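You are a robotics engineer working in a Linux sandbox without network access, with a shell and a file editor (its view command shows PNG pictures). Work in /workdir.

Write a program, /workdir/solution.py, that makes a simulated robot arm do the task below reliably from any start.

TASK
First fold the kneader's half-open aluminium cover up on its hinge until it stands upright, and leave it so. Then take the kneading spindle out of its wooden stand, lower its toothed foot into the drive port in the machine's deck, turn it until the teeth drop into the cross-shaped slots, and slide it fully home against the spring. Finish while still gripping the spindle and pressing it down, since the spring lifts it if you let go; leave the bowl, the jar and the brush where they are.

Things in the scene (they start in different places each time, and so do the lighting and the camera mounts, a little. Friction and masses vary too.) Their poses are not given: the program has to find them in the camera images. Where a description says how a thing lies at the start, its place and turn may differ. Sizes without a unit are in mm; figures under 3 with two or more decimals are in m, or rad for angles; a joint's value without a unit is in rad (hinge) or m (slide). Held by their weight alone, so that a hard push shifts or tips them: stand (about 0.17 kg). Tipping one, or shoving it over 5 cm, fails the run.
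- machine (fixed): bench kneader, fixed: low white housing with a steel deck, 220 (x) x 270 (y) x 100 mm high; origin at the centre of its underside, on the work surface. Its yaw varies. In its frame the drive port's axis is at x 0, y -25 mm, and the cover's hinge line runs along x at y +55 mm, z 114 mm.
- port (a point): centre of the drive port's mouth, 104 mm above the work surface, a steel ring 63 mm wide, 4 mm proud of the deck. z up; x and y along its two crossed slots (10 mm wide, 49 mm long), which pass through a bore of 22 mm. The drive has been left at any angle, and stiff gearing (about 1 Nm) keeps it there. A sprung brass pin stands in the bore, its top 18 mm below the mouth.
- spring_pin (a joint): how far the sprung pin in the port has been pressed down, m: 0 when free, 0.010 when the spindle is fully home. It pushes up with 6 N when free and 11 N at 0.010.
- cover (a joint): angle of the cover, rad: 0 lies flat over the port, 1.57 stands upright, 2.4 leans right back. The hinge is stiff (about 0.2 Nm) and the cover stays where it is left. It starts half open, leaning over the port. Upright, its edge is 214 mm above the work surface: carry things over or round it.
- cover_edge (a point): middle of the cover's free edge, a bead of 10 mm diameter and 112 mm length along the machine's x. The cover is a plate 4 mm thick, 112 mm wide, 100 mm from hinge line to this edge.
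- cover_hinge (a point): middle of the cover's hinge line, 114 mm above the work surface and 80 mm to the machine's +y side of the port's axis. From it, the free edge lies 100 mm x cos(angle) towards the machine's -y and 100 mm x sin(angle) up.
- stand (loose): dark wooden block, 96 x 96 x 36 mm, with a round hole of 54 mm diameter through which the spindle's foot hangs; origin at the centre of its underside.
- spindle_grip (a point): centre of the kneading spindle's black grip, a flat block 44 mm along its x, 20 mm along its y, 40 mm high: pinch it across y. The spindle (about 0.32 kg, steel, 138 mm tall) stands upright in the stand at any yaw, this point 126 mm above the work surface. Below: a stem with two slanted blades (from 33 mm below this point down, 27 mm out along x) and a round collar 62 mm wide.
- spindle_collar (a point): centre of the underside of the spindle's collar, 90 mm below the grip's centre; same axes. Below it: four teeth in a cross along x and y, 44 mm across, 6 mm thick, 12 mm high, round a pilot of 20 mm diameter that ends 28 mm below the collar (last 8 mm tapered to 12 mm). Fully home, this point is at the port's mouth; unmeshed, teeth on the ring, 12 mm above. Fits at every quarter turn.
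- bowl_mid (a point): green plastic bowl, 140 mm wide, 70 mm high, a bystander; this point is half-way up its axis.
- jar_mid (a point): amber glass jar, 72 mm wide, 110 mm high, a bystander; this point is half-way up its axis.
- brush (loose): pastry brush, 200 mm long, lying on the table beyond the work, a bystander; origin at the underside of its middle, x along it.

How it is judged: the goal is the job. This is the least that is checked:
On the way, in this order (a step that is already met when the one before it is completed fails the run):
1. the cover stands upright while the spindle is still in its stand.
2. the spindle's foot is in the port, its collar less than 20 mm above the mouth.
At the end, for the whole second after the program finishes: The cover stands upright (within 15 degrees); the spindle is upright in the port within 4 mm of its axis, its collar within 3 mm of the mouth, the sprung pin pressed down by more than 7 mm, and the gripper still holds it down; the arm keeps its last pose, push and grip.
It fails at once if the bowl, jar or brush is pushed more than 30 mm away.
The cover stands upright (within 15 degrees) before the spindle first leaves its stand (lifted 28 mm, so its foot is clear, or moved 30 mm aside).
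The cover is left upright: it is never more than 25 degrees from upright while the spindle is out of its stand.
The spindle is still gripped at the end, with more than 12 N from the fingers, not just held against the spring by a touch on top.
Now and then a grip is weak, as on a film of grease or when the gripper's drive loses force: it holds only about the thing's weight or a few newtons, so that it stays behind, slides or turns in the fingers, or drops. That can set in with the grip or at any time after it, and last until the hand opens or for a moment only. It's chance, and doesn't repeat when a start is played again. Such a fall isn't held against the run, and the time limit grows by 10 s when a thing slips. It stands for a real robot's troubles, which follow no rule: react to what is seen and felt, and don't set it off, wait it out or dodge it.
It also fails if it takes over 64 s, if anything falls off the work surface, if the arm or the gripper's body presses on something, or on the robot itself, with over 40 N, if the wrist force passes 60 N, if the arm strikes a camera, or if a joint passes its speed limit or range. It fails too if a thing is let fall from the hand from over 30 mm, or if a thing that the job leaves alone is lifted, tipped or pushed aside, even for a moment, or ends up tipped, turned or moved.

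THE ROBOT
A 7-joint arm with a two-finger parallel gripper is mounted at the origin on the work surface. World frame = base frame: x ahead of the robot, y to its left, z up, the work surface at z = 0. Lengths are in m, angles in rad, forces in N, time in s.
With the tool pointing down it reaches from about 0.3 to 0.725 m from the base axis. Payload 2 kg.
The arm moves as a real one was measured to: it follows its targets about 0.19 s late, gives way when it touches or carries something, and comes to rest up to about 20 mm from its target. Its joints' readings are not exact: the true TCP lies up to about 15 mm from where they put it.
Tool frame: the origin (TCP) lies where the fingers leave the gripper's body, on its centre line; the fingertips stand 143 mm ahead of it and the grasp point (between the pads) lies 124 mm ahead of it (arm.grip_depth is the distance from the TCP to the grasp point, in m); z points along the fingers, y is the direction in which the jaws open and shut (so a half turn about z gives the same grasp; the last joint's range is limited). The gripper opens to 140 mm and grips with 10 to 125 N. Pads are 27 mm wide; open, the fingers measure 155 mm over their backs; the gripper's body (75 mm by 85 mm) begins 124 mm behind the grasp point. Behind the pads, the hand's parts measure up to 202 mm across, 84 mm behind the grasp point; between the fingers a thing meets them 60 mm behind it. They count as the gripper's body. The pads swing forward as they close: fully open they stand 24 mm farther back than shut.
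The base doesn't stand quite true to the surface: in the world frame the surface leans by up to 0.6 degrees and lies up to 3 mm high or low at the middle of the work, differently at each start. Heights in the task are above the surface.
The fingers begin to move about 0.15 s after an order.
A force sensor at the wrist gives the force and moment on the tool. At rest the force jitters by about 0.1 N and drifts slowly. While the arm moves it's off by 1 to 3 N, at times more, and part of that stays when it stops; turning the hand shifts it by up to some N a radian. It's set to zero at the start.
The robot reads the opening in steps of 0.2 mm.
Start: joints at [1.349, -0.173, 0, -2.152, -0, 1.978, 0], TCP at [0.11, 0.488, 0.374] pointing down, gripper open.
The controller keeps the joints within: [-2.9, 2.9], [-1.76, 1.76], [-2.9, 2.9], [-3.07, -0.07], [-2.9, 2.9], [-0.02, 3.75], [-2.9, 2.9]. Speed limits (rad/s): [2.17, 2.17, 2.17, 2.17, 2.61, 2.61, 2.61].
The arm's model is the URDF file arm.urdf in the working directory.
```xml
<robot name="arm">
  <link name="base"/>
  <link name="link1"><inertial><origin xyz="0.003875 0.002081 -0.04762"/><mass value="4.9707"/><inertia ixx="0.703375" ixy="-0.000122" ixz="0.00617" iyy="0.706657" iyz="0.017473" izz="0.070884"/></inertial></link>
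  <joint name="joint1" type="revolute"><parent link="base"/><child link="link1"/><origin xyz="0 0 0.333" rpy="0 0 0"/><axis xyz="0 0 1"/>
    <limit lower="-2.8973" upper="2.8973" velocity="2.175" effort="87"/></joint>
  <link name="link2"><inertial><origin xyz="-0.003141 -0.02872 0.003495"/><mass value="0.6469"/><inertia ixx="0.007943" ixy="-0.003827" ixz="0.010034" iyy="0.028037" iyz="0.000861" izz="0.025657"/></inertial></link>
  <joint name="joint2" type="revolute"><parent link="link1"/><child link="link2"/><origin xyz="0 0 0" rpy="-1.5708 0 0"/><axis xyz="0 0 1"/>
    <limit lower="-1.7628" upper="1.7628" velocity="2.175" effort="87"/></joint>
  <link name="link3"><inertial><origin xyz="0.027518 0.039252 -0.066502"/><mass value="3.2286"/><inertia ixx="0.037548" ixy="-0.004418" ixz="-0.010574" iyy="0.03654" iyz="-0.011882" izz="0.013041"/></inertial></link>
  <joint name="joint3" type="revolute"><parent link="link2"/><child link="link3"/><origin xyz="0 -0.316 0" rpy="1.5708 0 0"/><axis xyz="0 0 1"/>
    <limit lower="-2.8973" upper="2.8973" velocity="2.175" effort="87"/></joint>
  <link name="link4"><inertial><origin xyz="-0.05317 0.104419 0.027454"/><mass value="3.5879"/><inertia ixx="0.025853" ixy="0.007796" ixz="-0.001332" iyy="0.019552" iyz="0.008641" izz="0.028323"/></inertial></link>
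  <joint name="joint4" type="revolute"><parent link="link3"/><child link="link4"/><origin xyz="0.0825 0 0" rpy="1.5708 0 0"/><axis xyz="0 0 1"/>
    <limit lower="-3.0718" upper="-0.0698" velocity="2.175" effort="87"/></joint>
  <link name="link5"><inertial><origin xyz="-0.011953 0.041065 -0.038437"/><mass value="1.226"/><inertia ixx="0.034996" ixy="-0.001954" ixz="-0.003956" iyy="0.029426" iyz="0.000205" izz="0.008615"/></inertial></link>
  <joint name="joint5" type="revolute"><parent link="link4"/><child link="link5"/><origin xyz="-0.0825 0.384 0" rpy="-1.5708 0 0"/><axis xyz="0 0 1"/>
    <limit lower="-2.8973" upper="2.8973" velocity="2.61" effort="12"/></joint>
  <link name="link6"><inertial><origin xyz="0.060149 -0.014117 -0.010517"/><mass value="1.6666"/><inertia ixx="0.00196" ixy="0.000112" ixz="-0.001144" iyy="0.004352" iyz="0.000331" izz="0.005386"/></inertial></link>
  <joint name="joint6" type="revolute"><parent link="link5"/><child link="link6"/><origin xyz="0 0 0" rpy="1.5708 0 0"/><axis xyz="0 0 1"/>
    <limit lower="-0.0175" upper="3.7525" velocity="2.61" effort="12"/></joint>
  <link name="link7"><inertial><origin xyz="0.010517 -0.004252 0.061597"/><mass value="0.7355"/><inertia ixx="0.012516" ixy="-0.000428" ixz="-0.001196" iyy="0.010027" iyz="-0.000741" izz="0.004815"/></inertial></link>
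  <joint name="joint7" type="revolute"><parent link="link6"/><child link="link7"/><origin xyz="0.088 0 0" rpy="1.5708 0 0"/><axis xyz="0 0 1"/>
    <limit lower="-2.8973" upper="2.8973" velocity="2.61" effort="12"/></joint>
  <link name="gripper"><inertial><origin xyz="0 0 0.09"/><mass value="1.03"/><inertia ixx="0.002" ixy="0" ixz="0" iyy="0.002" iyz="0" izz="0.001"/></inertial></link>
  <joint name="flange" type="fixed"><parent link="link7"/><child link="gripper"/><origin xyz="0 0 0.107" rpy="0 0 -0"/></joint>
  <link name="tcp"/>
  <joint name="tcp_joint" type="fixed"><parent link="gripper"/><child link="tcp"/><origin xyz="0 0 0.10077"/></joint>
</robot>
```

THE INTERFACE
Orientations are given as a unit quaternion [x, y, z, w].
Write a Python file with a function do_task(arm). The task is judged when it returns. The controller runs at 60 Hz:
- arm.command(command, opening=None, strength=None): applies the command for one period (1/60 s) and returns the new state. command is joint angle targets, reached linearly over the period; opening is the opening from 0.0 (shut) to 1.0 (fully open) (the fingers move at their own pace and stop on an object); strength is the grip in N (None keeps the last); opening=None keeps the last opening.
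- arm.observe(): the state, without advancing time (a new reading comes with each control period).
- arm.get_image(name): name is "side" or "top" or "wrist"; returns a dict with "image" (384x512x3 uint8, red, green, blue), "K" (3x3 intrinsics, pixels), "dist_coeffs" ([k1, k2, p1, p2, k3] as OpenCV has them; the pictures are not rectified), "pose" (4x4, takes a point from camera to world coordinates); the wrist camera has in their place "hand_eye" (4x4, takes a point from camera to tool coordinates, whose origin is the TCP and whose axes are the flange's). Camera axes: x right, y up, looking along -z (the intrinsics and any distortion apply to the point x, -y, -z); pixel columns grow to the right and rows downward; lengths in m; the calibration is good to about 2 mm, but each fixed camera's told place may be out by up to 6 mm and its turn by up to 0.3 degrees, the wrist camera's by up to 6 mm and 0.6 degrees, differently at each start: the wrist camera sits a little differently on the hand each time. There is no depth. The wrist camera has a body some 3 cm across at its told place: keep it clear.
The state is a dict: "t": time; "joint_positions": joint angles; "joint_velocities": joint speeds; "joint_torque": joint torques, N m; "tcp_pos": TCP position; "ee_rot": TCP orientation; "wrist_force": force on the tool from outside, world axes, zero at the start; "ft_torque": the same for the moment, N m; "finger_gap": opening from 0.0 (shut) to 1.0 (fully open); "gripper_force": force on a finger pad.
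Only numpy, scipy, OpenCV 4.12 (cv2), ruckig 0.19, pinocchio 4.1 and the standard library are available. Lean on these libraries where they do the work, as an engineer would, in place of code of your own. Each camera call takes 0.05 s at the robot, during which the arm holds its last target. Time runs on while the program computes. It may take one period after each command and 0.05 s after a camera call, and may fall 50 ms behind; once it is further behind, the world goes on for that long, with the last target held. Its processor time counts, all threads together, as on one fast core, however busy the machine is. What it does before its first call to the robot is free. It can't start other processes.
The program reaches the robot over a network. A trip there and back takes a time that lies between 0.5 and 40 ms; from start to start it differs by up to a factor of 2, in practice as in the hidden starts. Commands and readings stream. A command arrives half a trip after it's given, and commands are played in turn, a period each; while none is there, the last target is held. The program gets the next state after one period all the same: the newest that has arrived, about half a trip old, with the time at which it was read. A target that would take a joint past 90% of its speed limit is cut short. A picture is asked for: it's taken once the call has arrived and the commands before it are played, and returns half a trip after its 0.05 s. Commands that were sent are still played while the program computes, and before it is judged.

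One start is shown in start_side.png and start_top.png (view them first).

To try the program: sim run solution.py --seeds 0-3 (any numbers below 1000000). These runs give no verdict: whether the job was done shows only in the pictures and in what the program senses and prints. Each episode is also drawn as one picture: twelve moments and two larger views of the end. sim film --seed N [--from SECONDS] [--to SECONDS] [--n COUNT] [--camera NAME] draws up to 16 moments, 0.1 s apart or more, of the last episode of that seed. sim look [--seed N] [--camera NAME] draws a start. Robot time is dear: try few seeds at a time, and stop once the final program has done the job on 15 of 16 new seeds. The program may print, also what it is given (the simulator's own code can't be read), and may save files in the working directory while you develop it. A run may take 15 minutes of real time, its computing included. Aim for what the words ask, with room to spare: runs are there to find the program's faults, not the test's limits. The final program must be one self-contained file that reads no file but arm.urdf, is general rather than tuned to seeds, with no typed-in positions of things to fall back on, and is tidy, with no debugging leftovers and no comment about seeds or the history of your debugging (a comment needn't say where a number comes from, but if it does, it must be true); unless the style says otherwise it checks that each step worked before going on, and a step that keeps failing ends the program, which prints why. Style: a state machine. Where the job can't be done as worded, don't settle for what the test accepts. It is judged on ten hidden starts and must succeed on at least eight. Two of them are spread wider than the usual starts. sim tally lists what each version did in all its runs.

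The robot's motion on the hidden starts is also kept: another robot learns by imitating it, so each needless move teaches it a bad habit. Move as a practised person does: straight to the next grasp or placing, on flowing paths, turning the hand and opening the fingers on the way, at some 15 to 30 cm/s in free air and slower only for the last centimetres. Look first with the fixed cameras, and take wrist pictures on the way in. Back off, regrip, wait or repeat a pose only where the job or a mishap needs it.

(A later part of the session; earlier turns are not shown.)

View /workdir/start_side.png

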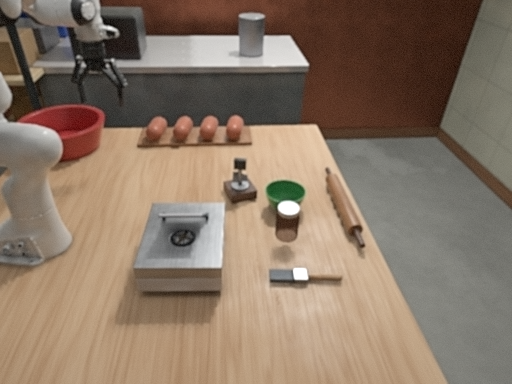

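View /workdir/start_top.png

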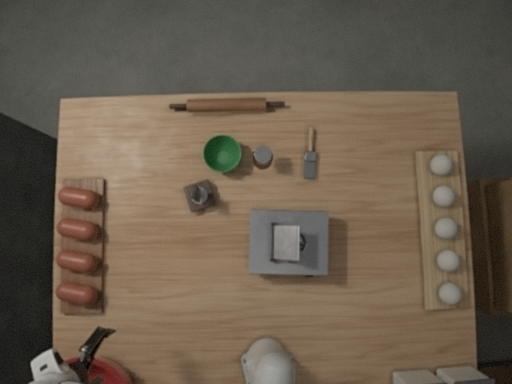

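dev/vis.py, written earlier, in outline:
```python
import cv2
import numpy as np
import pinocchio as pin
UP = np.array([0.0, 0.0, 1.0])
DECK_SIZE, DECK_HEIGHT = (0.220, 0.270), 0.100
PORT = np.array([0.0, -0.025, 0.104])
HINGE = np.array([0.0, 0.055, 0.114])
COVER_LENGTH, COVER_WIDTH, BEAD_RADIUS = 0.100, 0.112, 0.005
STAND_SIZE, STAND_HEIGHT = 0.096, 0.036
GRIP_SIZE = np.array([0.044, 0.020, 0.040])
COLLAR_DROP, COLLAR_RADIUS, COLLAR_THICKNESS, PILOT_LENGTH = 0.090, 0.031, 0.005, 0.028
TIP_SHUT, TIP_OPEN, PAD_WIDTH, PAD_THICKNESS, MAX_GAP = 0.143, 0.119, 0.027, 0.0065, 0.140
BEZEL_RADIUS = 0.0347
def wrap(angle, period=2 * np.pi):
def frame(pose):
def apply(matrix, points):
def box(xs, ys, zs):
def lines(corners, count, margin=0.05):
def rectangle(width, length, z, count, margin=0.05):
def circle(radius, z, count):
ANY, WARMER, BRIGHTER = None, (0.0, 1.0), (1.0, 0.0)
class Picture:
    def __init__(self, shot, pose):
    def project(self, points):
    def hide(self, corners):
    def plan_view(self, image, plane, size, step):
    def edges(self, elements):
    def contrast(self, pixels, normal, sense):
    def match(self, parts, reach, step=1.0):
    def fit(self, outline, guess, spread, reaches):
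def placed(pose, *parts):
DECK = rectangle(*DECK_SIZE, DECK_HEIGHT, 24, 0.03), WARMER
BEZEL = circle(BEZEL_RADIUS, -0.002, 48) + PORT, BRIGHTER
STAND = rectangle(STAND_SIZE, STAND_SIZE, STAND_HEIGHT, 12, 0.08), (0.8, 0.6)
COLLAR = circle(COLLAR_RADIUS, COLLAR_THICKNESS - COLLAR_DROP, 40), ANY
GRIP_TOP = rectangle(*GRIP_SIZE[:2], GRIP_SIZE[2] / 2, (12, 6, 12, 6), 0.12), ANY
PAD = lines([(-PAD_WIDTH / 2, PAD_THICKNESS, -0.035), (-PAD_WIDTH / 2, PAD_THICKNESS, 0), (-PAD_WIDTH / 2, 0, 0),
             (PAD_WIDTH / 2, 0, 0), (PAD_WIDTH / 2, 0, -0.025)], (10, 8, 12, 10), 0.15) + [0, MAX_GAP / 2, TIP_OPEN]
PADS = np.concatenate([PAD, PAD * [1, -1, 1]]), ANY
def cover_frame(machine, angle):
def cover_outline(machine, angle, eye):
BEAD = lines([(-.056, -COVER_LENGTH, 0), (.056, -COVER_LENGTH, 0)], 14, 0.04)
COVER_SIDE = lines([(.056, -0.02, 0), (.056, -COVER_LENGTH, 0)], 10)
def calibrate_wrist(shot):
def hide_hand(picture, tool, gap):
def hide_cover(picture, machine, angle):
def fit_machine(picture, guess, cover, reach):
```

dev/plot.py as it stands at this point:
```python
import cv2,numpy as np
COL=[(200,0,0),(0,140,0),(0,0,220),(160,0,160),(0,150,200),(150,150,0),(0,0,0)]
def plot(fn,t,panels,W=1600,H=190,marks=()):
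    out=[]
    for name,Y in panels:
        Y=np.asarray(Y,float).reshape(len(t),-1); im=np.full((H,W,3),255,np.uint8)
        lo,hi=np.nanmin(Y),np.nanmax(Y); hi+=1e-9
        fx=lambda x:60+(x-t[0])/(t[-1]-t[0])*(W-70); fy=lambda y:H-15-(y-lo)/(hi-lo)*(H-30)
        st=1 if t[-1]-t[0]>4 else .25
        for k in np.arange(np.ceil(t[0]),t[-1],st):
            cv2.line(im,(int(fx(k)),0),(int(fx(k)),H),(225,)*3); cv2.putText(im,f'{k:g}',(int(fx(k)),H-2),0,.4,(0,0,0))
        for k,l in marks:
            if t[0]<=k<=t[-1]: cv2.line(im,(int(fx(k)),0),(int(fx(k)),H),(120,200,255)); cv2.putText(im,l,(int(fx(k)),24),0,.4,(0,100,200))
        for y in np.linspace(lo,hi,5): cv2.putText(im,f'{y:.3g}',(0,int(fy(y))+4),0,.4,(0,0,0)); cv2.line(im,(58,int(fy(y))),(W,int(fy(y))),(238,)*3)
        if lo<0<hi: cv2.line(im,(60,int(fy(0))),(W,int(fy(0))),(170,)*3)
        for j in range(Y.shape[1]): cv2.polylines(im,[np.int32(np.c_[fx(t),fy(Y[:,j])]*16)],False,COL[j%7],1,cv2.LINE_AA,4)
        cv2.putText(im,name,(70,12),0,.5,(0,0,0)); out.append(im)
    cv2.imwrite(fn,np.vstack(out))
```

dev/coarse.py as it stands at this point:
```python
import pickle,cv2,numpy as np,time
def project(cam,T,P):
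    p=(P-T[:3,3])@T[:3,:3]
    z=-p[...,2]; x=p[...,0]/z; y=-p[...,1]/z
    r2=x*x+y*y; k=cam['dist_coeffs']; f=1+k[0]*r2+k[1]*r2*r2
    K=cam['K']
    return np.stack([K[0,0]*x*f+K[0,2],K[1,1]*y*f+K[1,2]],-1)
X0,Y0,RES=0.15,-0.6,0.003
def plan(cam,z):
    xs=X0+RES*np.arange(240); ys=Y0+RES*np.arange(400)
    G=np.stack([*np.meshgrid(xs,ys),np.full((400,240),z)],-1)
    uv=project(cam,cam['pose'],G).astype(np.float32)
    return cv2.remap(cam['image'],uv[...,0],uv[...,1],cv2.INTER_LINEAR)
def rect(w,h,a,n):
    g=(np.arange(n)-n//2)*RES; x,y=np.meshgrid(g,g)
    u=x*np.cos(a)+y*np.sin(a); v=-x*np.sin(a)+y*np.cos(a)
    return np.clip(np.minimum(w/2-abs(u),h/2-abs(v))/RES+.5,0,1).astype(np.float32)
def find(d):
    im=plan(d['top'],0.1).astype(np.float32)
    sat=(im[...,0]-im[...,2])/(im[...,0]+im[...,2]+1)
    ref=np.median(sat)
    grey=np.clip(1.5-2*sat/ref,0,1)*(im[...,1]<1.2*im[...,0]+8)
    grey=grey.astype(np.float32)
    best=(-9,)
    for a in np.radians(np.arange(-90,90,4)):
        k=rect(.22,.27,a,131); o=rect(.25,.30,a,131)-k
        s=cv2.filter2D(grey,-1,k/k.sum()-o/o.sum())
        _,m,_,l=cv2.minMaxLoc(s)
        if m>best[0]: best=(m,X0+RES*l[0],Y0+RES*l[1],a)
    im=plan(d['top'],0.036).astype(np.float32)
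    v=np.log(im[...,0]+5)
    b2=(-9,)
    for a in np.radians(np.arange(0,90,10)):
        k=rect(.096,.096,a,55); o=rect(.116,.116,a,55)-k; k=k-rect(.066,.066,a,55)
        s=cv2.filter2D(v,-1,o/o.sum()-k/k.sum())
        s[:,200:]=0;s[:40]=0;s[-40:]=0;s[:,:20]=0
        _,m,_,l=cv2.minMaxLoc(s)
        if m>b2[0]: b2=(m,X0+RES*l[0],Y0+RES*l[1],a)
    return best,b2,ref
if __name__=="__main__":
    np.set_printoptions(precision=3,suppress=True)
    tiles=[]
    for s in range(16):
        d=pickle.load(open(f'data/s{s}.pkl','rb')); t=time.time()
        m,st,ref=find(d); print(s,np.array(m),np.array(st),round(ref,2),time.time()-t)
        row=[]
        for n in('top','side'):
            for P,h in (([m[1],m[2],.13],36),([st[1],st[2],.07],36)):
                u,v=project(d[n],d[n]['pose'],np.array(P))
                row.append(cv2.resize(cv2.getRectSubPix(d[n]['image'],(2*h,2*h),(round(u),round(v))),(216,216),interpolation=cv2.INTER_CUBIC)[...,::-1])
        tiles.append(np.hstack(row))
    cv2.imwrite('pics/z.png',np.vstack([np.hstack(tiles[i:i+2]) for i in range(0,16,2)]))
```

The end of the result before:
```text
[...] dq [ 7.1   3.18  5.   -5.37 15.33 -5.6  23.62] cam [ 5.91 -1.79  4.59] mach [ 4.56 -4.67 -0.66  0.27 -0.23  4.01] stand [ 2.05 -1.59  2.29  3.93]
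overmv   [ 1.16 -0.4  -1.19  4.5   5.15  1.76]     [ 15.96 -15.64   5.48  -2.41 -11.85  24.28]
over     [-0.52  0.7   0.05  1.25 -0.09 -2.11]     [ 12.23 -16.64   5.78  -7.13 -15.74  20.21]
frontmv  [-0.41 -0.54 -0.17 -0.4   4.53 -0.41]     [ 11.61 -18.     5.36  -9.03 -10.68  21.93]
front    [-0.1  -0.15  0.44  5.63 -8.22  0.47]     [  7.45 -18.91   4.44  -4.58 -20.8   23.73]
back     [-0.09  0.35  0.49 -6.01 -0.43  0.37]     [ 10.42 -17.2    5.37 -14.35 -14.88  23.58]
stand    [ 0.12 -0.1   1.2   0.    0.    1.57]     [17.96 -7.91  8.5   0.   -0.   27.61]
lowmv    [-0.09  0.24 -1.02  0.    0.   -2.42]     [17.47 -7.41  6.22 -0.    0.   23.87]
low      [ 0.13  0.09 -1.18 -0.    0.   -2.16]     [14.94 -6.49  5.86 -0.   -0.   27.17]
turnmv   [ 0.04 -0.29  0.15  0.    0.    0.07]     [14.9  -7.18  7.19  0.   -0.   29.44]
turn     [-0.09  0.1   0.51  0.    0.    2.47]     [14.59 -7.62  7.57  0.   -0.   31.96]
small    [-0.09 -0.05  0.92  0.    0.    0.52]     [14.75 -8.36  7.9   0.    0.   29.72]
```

```bash
cd /workdir; cat > dev/mot.py <<'E'
import numpy as np, pinocchio as pin, ruckig
from vis import frame, apply, UP
PERIOD = 1 / 60
GRASP_DEPTH = 0.1243

class Kinematics:
    """The arm's model. Hand poses are those of the grasp point, zero angles pointing it down."""
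    HAND_TO_TOOL = frame([0, 0, GRASP_DEPTH, 0, 0, np.pi])

    def __init__(self):
        self.model = pin.buildModelFromUrdf('/workdir/arm.urdf')
        self.data = self.model.createData()
        self.tcp, self.flange = self.model.getFrameId("tcp"), self.model.getFrameId("gripper")

    def tool(self, q):
        pin.framesForwardKinematics(self.model, self.data, q)
        return self.data.oMf[self.tcp].homogeneous

    def jacobian(self, q, frame_id):
        return pin.computeFrameJacobian(self.model, self.data, q, frame_id, pin.LOCAL_WORLD_ALIGNED)

    def solve(self, pose, q, steps=2):
        """Joint angles near `q` for a hand pose; the third joint stays where it is."""
        goal, q, used = frame(pose) @ self.HAND_TO_TOOL, q.copy(), [0, 1, 3, 4, 5, 6]
        for _ in range(steps):
            tool = self.tool(q)
            error = np.r_[goal[:3, 3] - tool[:3, 3], pin.log3(goal[:3, :3] @ tool[:3, :3].T)]
            q[used] += np.linalg.solve(self.jacobian(q, self.tcp)[:, used], error)
        return q


class Stroke:
    """A rest-to-rest displacement with jerk-limited timing; `shape` maps progress 0..1 to it."""

    def __init__(self, shape, length, speed, acceleration=0.9, jerk=6.0):
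        self.shape = shape
        wish = ruckig.InputParameter(1)
        wish.current_position, wish.target_position = [0.0], [1.0]
        length = max(length, 1e-4)
        wish.max_velocity, wish.max_acceleration, wish.max_jerk = [speed / length], [acceleration / length], [jerk / length]
        self.timing = ruckig.Trajectory(1)
        ruckig.Ruckig(1).calculate(wish, self.timing)
        self.duration = self.timing.duration
        self.start = 0

    def at(self, t):
        return self.shape(self.timing.at_time(min(max(t - self.start, 0.0), self.duration))[0][0])

class Path:
    def __init__(self,p): self.base=np.array(p,float); self.strokes=[]
    def at(self,t): return self.base+sum(s.at(t) for s in self.strokes)
    def add(self,d,start,speed):
        d=np.r_[d,np.zeros(6-len(d))]; s=Stroke(lambda u:u*d,max(np.linalg.norm(d[:3]),.18*np.linalg.norm(d[3:])),speed); s.start=start; self.strokes.append(s); return start+s.duration

class Servo:
    KQ = np.diag([40.0, 30, 50, 25, 35, 25, 10]); KX = np.diag([400.0] * 3 + [15.0] * 3)
    DQ = np.diag([4.0, 6, 5, 5, 3, 2, 1]); DX = np.diag([37.0] * 3 + [2.0] * 3)
    FRICTION = np.array([0.93, 1.1, 0.75, 0.92, 0.7, 0.73, 0.54])
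    def __init__(self,arm,kin,path,P):
        self.arm,self.kin,self.path,self.P=arm,kin,path,P
        self.state=arm.observe(); self.q=self.state['joint_positions'].copy(); self.q[2]=0
        self.lead=.12; self.hist=[(self.state['t'],self.q.copy())]; self.integ=np.zeros(7); self.load=3.0
        self.push=np.zeros(7)
    def step(self,extra=0):
        P=self.P; kin=self.kin; s=self.state; t=s['t']; h=0.03
        q=self.q=kin.solve(self.path.at(t+self.lead+extra),self.q)
        qa=kin.solve(self.path.at(t+self.lead+extra-h),q,1); qb=kin.solve(self.path.at(t+self.lead+extra+h),q,1)
        v=(qb-qa)/(2*h); a=(qa+qb-2*q)/h**2
        now=kin.solve(self.path.at(t),s['joint_positions']*[1,1,0,1,1,1,1],2)
        e=now-s['joint_positions']; self.e=e
        J=kin.jacobian(q,kin.flange); K=self.KQ+J.T@self.KX@J; D=self.DQ+J.T@self.DX@J
        M=pin.crba(kin.model,kin.data,q); M=np.triu(M)+np.triu(M,1).T+.05*np.eye(7)
        self.integ+=P['ki']*PERIOD*(K@e)
        fr=self.FRICTION*P['fc']*np.tanh((v+P['lam']*e)/P['v0'])
        self.push+=(fr-self.push)*P['al']
        tau=M@a+D@v+self.push+self.integ+J[2]*self.load+P['kp']*K@e
        self.cmd=q+np.linalg.solve(K,tau)
        self.state=self.arm.command(self.cmd)
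E
cat > dev/surr.py <<'E'
import sys; sys.path.insert(0,'dev')
from mot import *
from plot import plot
class Fake:
    def __init__(s,seed):
        r=np.random.default_rng(seed); s.k=Kinematics(); s.q=np.array([1.349,-.1718,0,-2.1538,0,1.9784,0]); s.v=np.zeros(7); s.t=0
        s.f=Servo.FRICTION*r.uniform(.8,1.2,7); s.bias=r.normal(0,.2,7)*[.5,1,.5,1,.2,.2,.1]; s.load=r.uniform(2.3,3.7); s.ts=[-1.];s.cs=[s.q.copy()]; s.dl=.103+r.uniform(-.01,.01); s.lam=np.zeros(7); s.r=r
    def observe(s): return dict(t=s.t,joint_positions=s.q+s.r.normal(0,1e-5,7),joint_velocities=s.v.copy())
    def command(s,c):
        c=s.cs[-1]+np.clip(c-s.cs[-1],-.0325,.0325)
        s.ts.append(s.t+PERIOD+s.dl); s.cs.append(c); n=5; dt=PERIOD/n; T=np.array(s.ts[-12:]);C=np.array(s.cs[-12:])
        J=s.k.jacobian(s.q,s.k.flange); K=Servo.KQ+J.T@Servo.KX@J; D=Servo.DQ+J.T@Servo.DX@J
        M=pin.crba(s.k.model,s.k.data,s.q); M=np.triu(M)+np.triu(M,1).T+np.diag([.1,.15,.1,.08,.06,.06,.033]); A=np.linalg.inv(M+dt*D)
        for i in range(n):
            s.t+=dt; qc=np.array([np.interp(s.t,T,C[:,j]) for j in range(7)])
            v=A@(M@s.v+dt*(K@(qc-s.q)-J[2]*s.load+s.bias))+A@s.lam*dt
            for it in range(6):
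                for j in range(7):
                    l=min(max(s.lam[j]-v[j]/(A[j,j]*dt),-s.f[j]),s.f[j]); v+=A[:,j]*dt*(l-s.lam[j]); s.lam[j]=l
            s.v=v; s.q=s.q+v*dt
        return s.observe()
def run(P,seed,fn=None):
    arm=Fake(seed); kin=Kinematics(); p=Path([.11,.488,.25,1.349,0,0]); r=np.random.default_rng(seed+100)
    m=np.array([r.uniform(.4,.6),-.2]); st=np.array([r.uniform(.4,.6),.2])
    t=p.add([*(m-[.11,.488]),0,.2],.15,.28); t=p.add([0,0,-.07],t-.3,.2); t=p.add([0,.08,.03],t-.2,.12); c0=t
    t=p.add([0,0,.06],t,.2); t=p.add([*(st-m-[0,.08]),0,r.uniform(-1.2,1)],t-.3,.28); t=p.add([0,0,-.12],t-.4,.18); p.add([*r.normal(0,.0015,2),0,.02],t-.45,.05); t=p.add([0,0,-.024],t-.25,.06); c1=t
    t=p.add([0,0,.23],t+.3,.22); t=p.add([*(m-st),0,r.uniform(-.7,.7)],t-.8,.28); t=p.add([0,0,-.12],t-.5,.18); p.add([*r.normal(0,.001,2),0,.02],t-.3,.05); t=p.add([0,0,-.046],t-.25,.04); c2=t-.7
    sv=Servo(arm,kin,p,P); L=[]
    while arm.t<t+1:
        sv.step(); T=kin.tool(arm.q); R=frame(p.at(arm.t))@kin.HAND_TO_TOOL
        L.append(np.r_[arm.t,(apply(T,[0,0,.2])-apply(R,[0,0,.2]))*1e3,np.degrees(pin.log3(T[:3,:3]@R[:3,:3].T)),sv.e*1e3,arm.v,sv.cmd-sv.q]); 
    L=np.array(L); at=lambda c:L[np.searchsorted(L[:,0],c)]
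    if fn: plot(fn,L[:,0],[('tip',L[:,1:4]),('rot',L[:,4:7]),('e',L[:,7:14]),('v',L[:,14:21]),('cmd-q',L[:,21:28])],marks=[(c0,'c0'),(c1,'c1'),(c2,'c2')],H=250)
    return [np.linalg.norm(at(c)[1:3]) for c in (c0,c1,c2)]+[np.linalg.norm(L[:,1:4],axis=1).max(),abs(at(c2)[6]),np.abs(np.diff(L[:,14:21],2,axis=0)).mean()*1e3]
if __name__=='__main__':
    from multiprocessing import Pool
    np.set_printoptions(precision=2,suppress=True)
    B=dict(ki=2,fc=.85,lam=5,v0=.015,al=.5,kp=.3)
    with Pool(4) as pool:
      for ch in [{},dict(ki=1),dict(ki=3.5),dict(fc=.7),dict(fc=1),dict(lam=2),dict(lam=10),dict(v0=.007),dict(v0=.03),dict(kp=0),dict(kp=.7),dict(al=.25)]:
        R=np.array(pool.starmap(run,[({**B,**ch},s) for s in range(8)])); print(ch,R.mean(0),R.max(0),flush=True)
    run(B,0,'pics/z.png')
E
OMP_NUM_THREADS=1 python dev/surr.py
```

View /workdir/pics/z.png

```text
{} [0.79 0.7  0.55 4.   0.01 0.85] [1.43 1.07 0.82 4.91 0.04 0.86]
{'ki': 1} [1.43 0.71 0.91 3.9  0.04 0.84] [1.83 1.21 1.39 4.72 0.09 0.85]
{'ki': 3.5} [0.46 0.65 0.41 4.45 0.04 0.85] [1.12 0.87 0.58 5.4  0.07 0.87]
{'fc': 0.7} [1.14 0.61 0.6  5.85 0.01 0.83] [1.88 0.83 1.09 6.92 0.02 0.85]
{'fc': 1} [0.58 0.68 0.55 2.86 0.01 0.87] [1.1  0.87 0.85 3.88 0.02 0.89]
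{'lam': 2} [0.82 0.84 0.82 3.99 0.02 0.83] [1.45 1.23 1.15 4.87 0.04 0.85]
{'lam': 10} [0.77 0.55 0.55 4.02 0.03 0.88] [1.57 0.7  0.78 4.97 0.06 0.92]
{'v0': 0.007} [0.62 0.63 0.58 3.86 0.03 0.82] [1.16 0.76 0.76 4.83 0.06 0.84]
{'v0': 0.03} [1.23 0.72 0.67 4.31 0.03 0.87] [2.   1.03 1.15 5.11 0.11 0.89]
{'kp': 0} [0.82 0.78 0.56 4.23 0.02 0.84] [1.35 1.06 0.91 4.93 0.04 0.85]
{'kp': 0.7} [1.1  0.63 0.57 4.05 0.03 0.87] [1.7  0.8  0.76 5.11 0.04 0.9 ]
{'al': 0.25} [0.63 0.65 0.59 4.91 0.02 0.88] [1.32 0.9  0.72 5.79 0.06 0.91]
```

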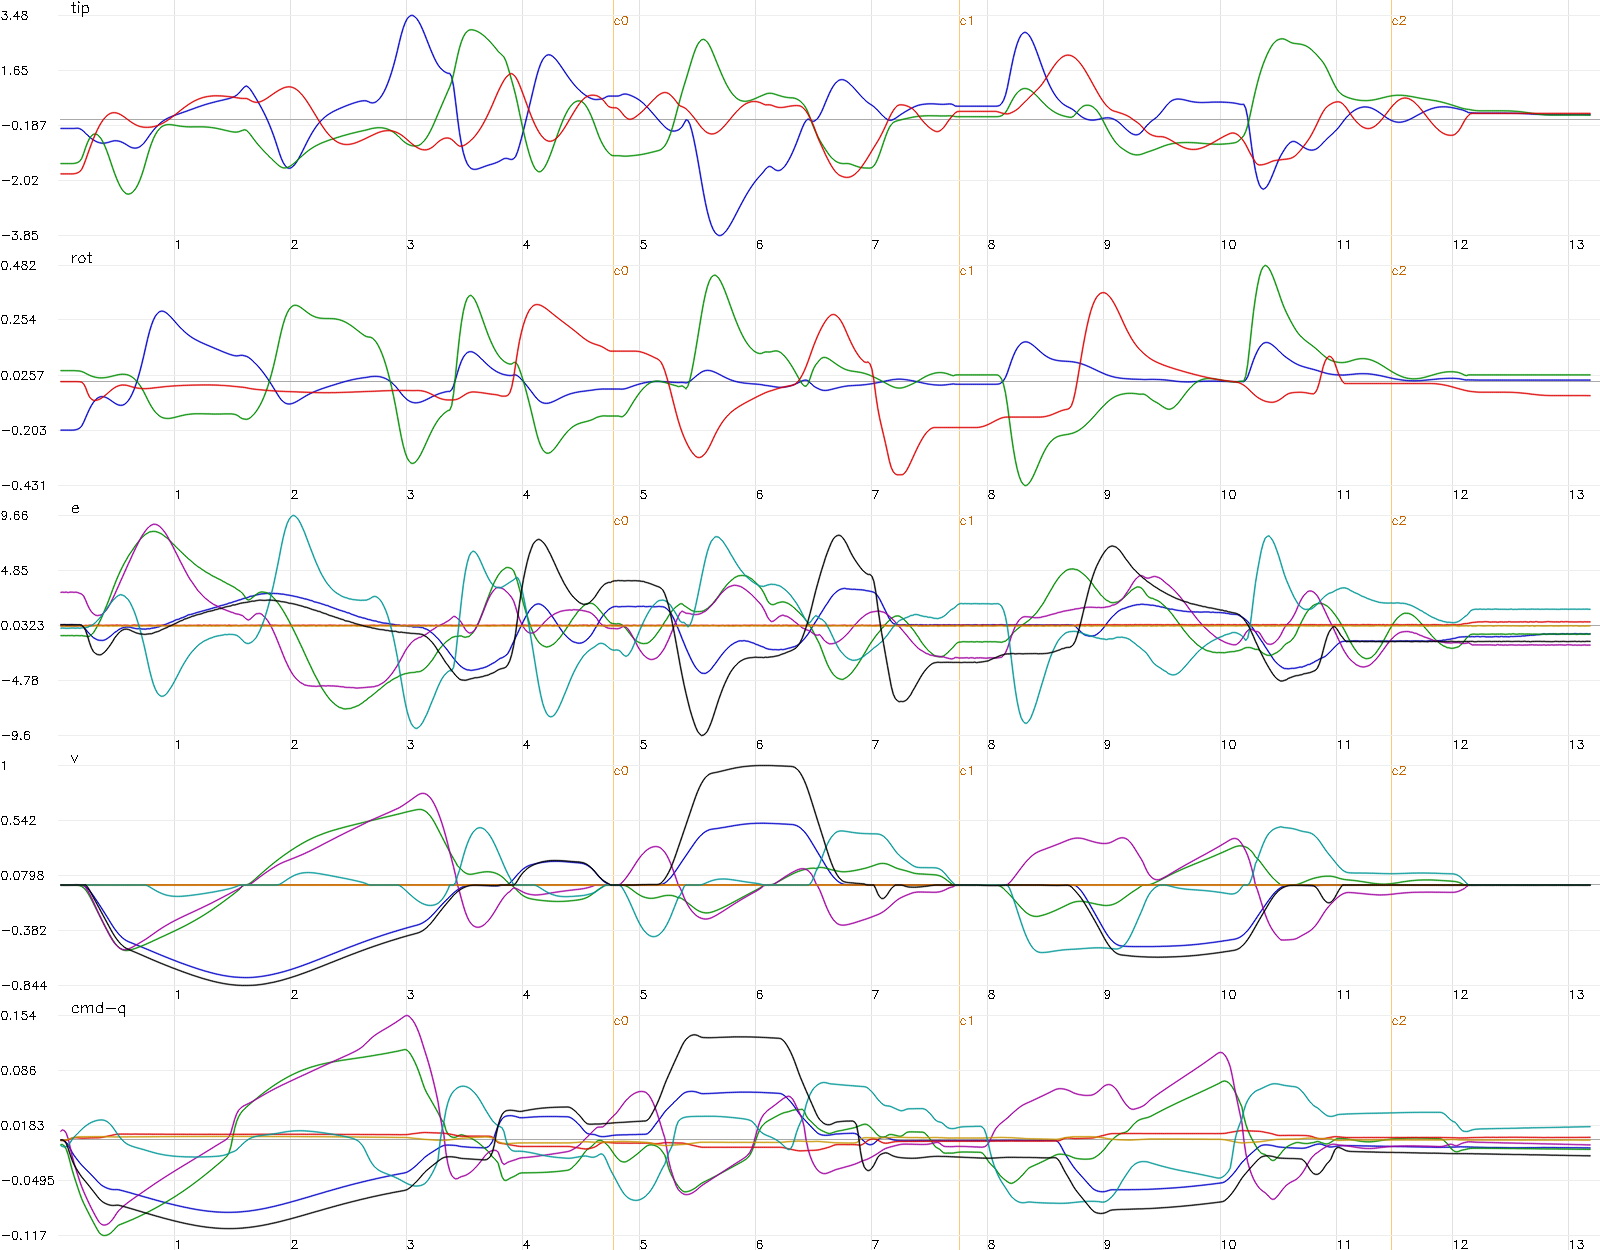

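```bash
cd /workdir; cat >> dev/vis.py <<'E'


GRIP_CORNERS = box(*(GRIP_SIZE[:, None] * [-0.5, 0.5]))
GRIP_HEIGHT = 0.126
WORK_AREA, WORK_CELLS, WORK_STEP = frame([0.45, 0, 0]), (200, 340), 0.004

def disc(radius, cells=41):
    distance = np.hypot(*(np.indices((cells, cells)) - cells // 2)) * WORK_STEP
    return np.clip((radius - distance) / WORK_STEP + 0.5, 0, 1).astype(np.float32)

def annulus(inner, outer):
    ring = disc(outer) - disc(inner)
    return ring / ring.sum()

def work_view(top, height):
    view = top.plan_view(top.rgb, WORK_AREA @ frame([0, 0, height]), WORK_CELLS, WORK_STEP)
    return cv2.split(view.astype(np.float32) + 1)

def work_point(cell):
    return WORK_AREA[:2, 3] + (np.asarray(cell) - (np.array(WORK_CELLS) - 1) / 2) * WORK_STEP

def best_match(picture, outlines, reach, step=1.0):
    scores, shifts = zip(*(picture.match(outline, reach, step) for outline in outlines))
    return np.array(scores), shifts

def find_machine(top):
    red, green, blue = work_view(top, DECK_HEIGHT)
    warmth = (red - blue) / (red + blue)
    steel = np.uint8((warmth < 0.5 * np.median(warmth)) & (green < 1.2 * red + 8))
    cv2.drawContours(steel, [c for c in cv2.findContours(steel, cv2.RETR_EXTERNAL, cv2.CHAIN_APPROX_SIMPLE)[0]], -1, 1, -1)
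    steel = cv2.morphologyEx(steel, cv2.MORPH_OPEN, np.uint8(disc(0.04, 21) > 0.5))
    boxes = [cv2.minAreaRect(c) for c in cv2.findContours(steel, cv2.RETR_EXTERNAL, cv2.CHAIN_APPROX_SIMPLE)[0]]
    centre, (width, length), angle = min(boxes, key=lambda b: np.linalg.norm(np.sort(b[1]) * WORK_STEP - DECK_SIZE))
    yaw = wrap(np.radians(angle + 90 * (width > length)), np.pi)
    return top.fit(lambda p: placed(p, DECK), [*work_point(centre), 0, yaw], [0.01, 0.01, 0.001, 0.05], (3, 2))

def find_stand(top, machine):
    red, green, blue = work_view(top, STAND_HEIGHT)
    light, rim = np.log(np.maximum(red, green) + 5), annulus(0.035, 0.049)
    score = cv2.filter2D(light, -1, annulus(0.066, 0.080) - rim)
    score += cv2.filter2D((red - blue) / (red + blue), -1, 2 * (rim - annulus(0, 0.026)))
    score[cv2.filter2D((red - green) / (red + green), -1, rim) < 0.04] = 0
    x, y = np.moveaxis(work_point(np.moveaxis(np.indices(WORK_CELLS[::-1])[::-1], 0, -1)), -1, 0)
    score[(np.abs(np.hypot(x, y) - 0.52) > 0.27) | (np.hypot(x - machine[0], y - machine[1]) < 0.16)] = 0
    results = []
    for _ in range(3):
        _, peak, _, cell = cv2.minMaxLoc(score)
        cv2.circle(score, cell, 15, 0, -1)
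        poses = [np.array([*work_point(cell), 0, yaw]) for yaw in np.radians(np.arange(0, 90, 7.5))]
        scores, shifts = best_match(top, [placed(pose, STAND, COLLAR_ON_STAND) for pose in poses], 2)
        results.append((scores.max(), peak, poses[scores.argmax()] + [*shifts[scores.argmax()], 0]))
    print([(round(r[0],2),round(r[1],2)) for r in results],end=' ')
    return top.fit(lambda p: placed(p, STAND, COLLAR_ON_STAND), max(results, key=lambda r: r[0])[2], [0.01, 0.01, 0.001, 0.1], (2, 2))
COLLAR_ON_STAND = circle(COLLAR_RADIUS, STAND_HEIGHT + COLLAR_THICKNESS, 24), WARMER

def silhouette(picture, corners):
    hull = cv2.convexHull(np.float32(picture.project(corners)), clockwise=True, returnPoints=False)[:, 0]
    loop = corners[np.append(hull, hull[0])]
    lengths = np.linalg.norm(np.diff(picture.project(loop), axis=0), axis=1)
    return lines(loop, np.maximum(np.round(lengths), 1).astype(int), 0.15)

def hide_hinge(picture, machine):
    picture.hide(apply(frame(machine), HINGE + box((-0.066, 0.066), (-0.007, 0.007), (-0.005, 0.005))))
E
cat > dev/t3.py <<'E'
import sys,pickle,time; sys.path.insert(0,'dev')
from vis import *
np.set_printoptions(precision=2,suppress=True,linewidth=170)
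def crop(pic,P,parts,h=30,k=4):
    u,v=pic.project(np.array(P)).astype(int); im=cv2.resize(pic.rgb[v-h:v+h,u-h:u+h,::-1],None,fx=k,fy=k,interpolation=cv2.INTER_CUBIC)
    for els,_ in parts:
      for p in pic.edges(els)[0]: cv2.circle(im,tuple(np.int32(((p-[u-h,v-h]+.5)*k-.5)*16)),12,(0,255,0),-1,cv2.LINE_AA,4)
    return im
tiles=[]
for s in range(16):
    d=pickle.load(open(f'data/s{s}.pkl','rb')); t=time.process_time()
    top,side=[Picture(d[n],d[n]['pose']) for n in('top','side')]
    m,q=find_machine(top); st,q2=find_stand(top,m); t1=time.process_time()
    ms,q3=side.fit(lambda p:placed(p,DECK),m,[.006,.006,.004,.01],(5,3,2))
    hide_hinge(top,m);hide_hinge(side,ms)
    A=np.arange(.3,1.9,.05); sc=np.array([best_match(p,[cover_outline(mm,a,p.eye) for a in A],1)[0] for p,mm in((top,m),(side,ms))]); a=A[sc.sum(0).argmax()]
    Y=np.radians(np.arange(0,180,10)); g=st[:3]+[0,0,.126]
    o1=[placed([*g,y],GRIP_TOP) for y in Y]; o2=[[(silhouette(side,apply(frame([*g,y]),GRIP_CORNERS)),BRIGHTER)] for y in Y]
    r1,r2=best_match(top,o1,1.5,.5),best_match(side,o2,5); k=(r1[0]+r2[0]).argmax()
    print(s,m,round(q,2),round(q3,2),st,round(q2,2),'cover',A[sc.argmax(1)],sc.max(1),round(a,2),'yaw',r1[0].argmax()*10,r2[0].argmax()*10,k*10,round(t1-t,3),round(time.process_time()-t1,3))
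    H=apply(frame(m),HINGE+[0,-.03,.03])
    tiles.append(np.hstack([crop(top,H,cover_outline(m,a,top.eye)),crop(side,H,cover_outline(ms,a,side.eye)),crop(top,g,[(o1[k][0][0]+r1[1][k],0)]+placed(st,STAND),20,6),crop(side,g,[(o2[k][0][0]+r2[1][k],0)],20,6)]))
cv2.imwrite('pics/z.png',np.vstack([np.hstack(tiles[i:i+2]) for i in range(0,16,2)]))
E
OMP_NUM_THREADS=1 python dev/t3.py
```

View /workdir/pics/z.png

```text
[(np.float32(0.32), 1.07), (np.float32(0.54), 0.94), (np.float32(0.37), 0.55)] 0 [ 0.52  0.24  0.   -0.34] 1.0 0.86 [ 0.59 -0.18  0.    0.21] 0.96 cover [0.85 0.85] [0.55 0.65] 0.85 yaw 70 80 80 0.153 0.107
[(np.float32(0.31), 1.28), (np.float32(0.5), 0.89), (np.float32(0.37), 0.57)] 1 [ 0.53 -0.12  0.    0.31] 1.0 1.0 [0.42 0.25 0.   0.12] 0.92 cover [0.65 1.05] [0.46 0.42] 0.3 yaw 170 130 150 0.14 0.109
[(np.float32(0.56), 1.02), (np.float32(0.37), 0.62), (np.float32(0.24), 0.55)] 2 [ 0.54  0.13  0.   -0.29] 0.99 1.0 [ 0.62 -0.16  0.    1.34] 0.93 cover [0.75 0.75] [0.61 0.57] 0.75 yaw 170 140 170 0.131 0.108
[(np.float32(0.5), 0.91), (np.float32(0.28), 0.6), (np.float32(0.32), 0.46)] 3 [ 0.41 -0.2   0.    0.06] 1.0 1.0 [0.39 0.18 0.   1.5 ] 0.96 cover [0.85 0.85] [0.51 0.47] 0.85 yaw 170 130 170 0.131 0.105
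[(np.float32(0.33), 1.03), (np.float32(0.51), 0.73), (np.float32(0.36), 0.48)] 4 [ 0.49  0.28  0.   -0.3 ] 1.0 0.93 [ 0.56 -0.12  0.    1.45] 1.0 cover [0.95 0.95] [0.46 0.64] 0.95 yaw 170 160 170 0.13 0.113
[(np.float32(0.53), 1.03), (np.float32(0.31), 0.74), (np.float32(0.34), 0.54)] 5 [ 0.41 -0.27  0.   -0.16] 1.0 0.94 [0.42 0.2  0.   1.19] 0.88 cover [0.95 0.6 ] [0.55 0.35] 0.95 yaw 150 130 150 0.135 0.108
[(np.float32(0.29), 1.0), (np.float32(0.5), 0.77), (np.float32(0.29), 0.39)] 6 [ 0.51  0.16  0.   -0.09] 0.99 0.98 [ 0.51 -0.23  0.    1.47] 0.96 cover [0.85 0.85] [0.42 0.53] 0.85 yaw 80 90 90 0.136 0.109
[(np.float32(0.56), 1.05), (np.float32(0.36), 0.52), (np.float32(0.25), 0.4)] 7 [ 0.55 -0.26  0.   -0.19] 0.99 1.0 [0.46 0.09 0.   0.05] 1.0 cover [0.6  1.15] [0.51 0.36] 0.6 yaw 140 120 130 0.131 0.107
[(np.float32(0.28), 0.99), (np.float32(0.51), 0.9), (np.float32(0.32), 0.67)] 8 [0.47 0.21 0.   0.2 ] 1.0 0.88 [ 0.45 -0.27  0.    1.2 ] 0.83 cover [0.85 0.85] [0.47 0.52] 0.85 yaw 100 100 100 0.13 0.111
[(np.float32(0.32), 1.1), (np.float32(0.51), 0.84), (np.float32(0.35), 0.61)] 9 [ 0.61 -0.25  0.    0.19] 0.97 0.98 [0.51 0.18 0.   0.48] 0.92 cover [0.9  1.25] [0.62 0.38] 1.0 yaw 120 110 120 0.133 0.107
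[(np.float32(0.31), 1.11), (np.float32(0.55), 0.9), (np.float32(0.33), 0.41)] 10 [ 0.48  0.11  0.   -0.25] 1.0 1.0 [ 0.45 -0.16  0.    0.5 ] 0.99 cover [0.9 0.9] [0.53 0.55] 0.9 yaw 20 50 50 0.135 0.113
[(np.float32(0.34), 1.09), (np.float32(0.46), 0.92), (np.float32(0.37), 0.59)] 11 [ 0.47  0.09  0.   -0.33] 1.0 1.0 [ 0.43 -0.28  0.    1.14] 0.68 cover [0.6 0.9] [0.56 0.4 ] 0.55 yaw 0 10 0 0.127 0.093
[(np.float32(0.29), 0.78), (np.float32(0.43), 0.77), (np.float32(0.31), 0.46)] 12 [ 0.42 -0.17  0.   -0.22] 1.0 1.0 [0.53 0.29 0.   1.16] 0.86 cover [0.6  0.65] [0.62 0.57] 0.65 yaw 90 90 90 0.13 0.111
[(np.float32(0.3), 0.77), (np.float32(0.41), 0.57), (np.float32(0.34), 0.49)] 13 [ 0.5  -0.29  0.   -0.17] 0.99 1.0 [0.56 0.26 0.   1.2 ] 0.79 cover [0.8  0.65] [0.54 0.38] 0.65 yaw 90 90 90 0.127 0.12
[(np.float32(0.47), 0.85), (np.float32(0.28), 0.7), (np.float32(0.34), 0.48)] 14 [ 0.59 -0.29  0.    0.25] 0.97 0.97 [0.64 0.22 0.   0.4 ] 0.81 cover [0.7 0.7] [0.6  0.52] 0.7 yaw 50 60 50 0.115 0.091
[(np.float32(0.26), 0.63), (np.float32(0.41), 0.62), (np.float32(0.34), 0.45)] 15 [ 0.49  0.12  0.   -0.32] 1.0 1.0 [ 0.56 -0.35  0.    1.22] 0.67 cover [0.45 0.85] [0.58 0.44] 0.45 yaw 160 170 170 0.111 0.092
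```

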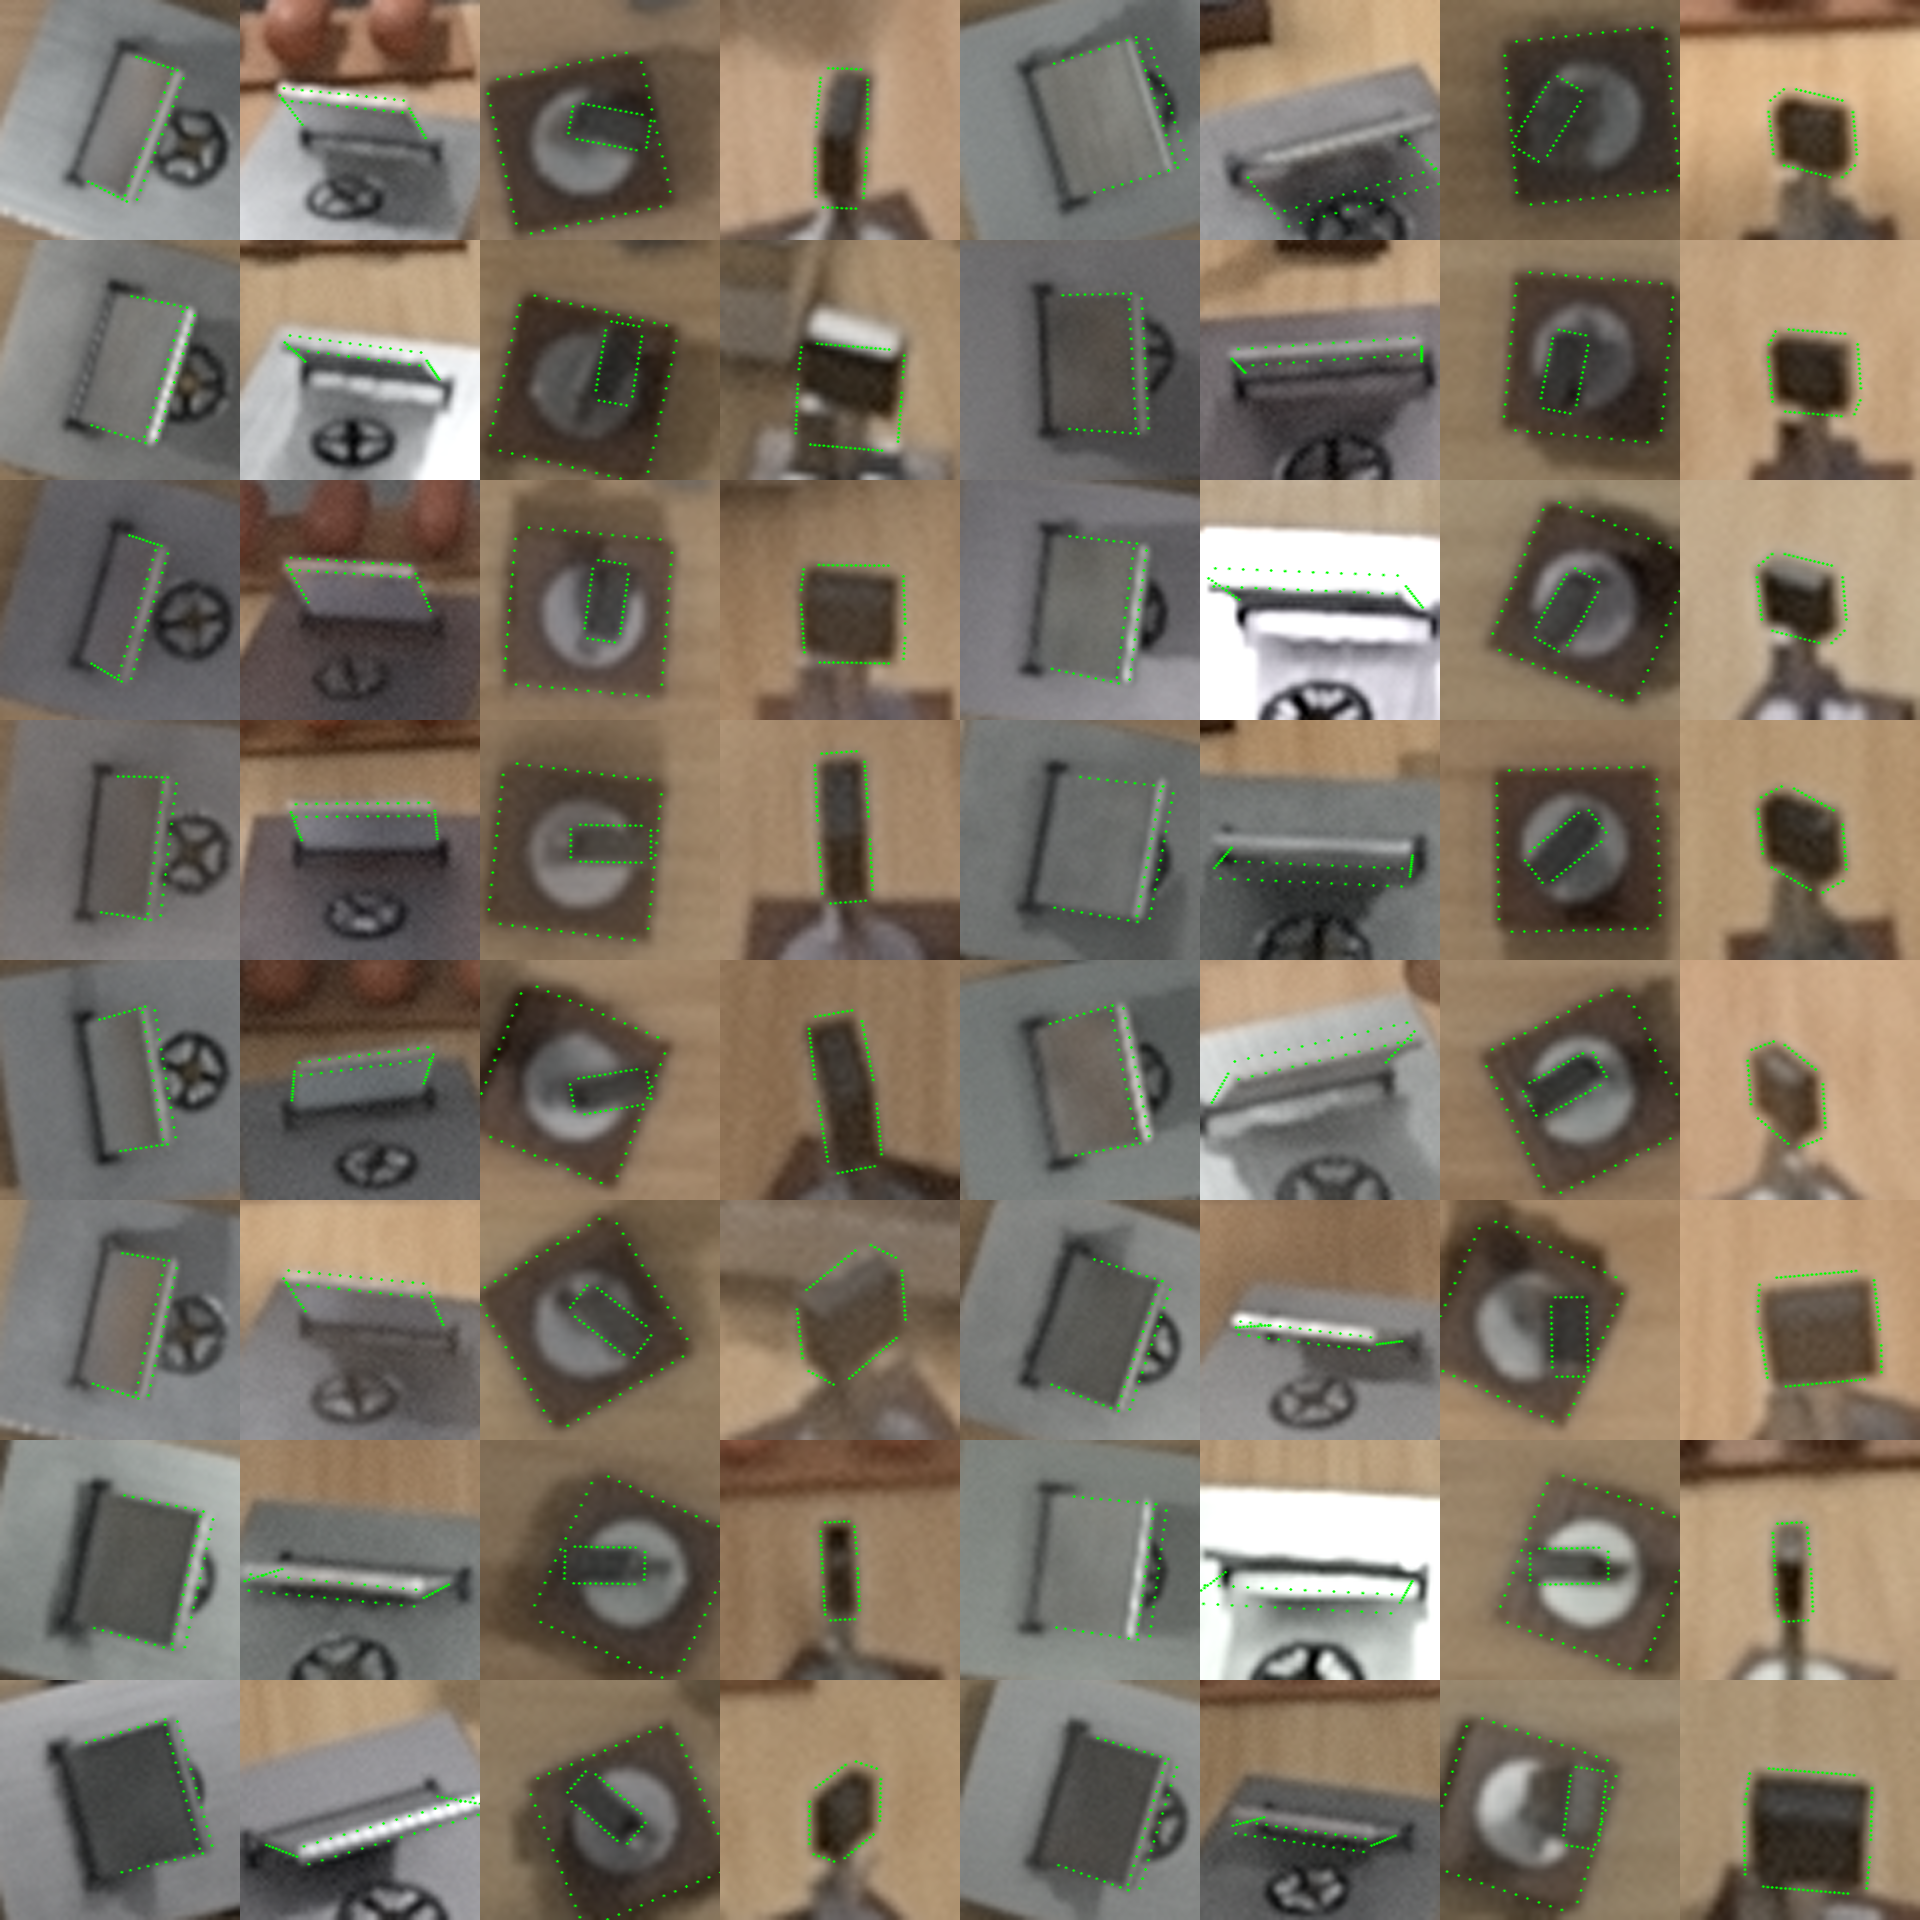

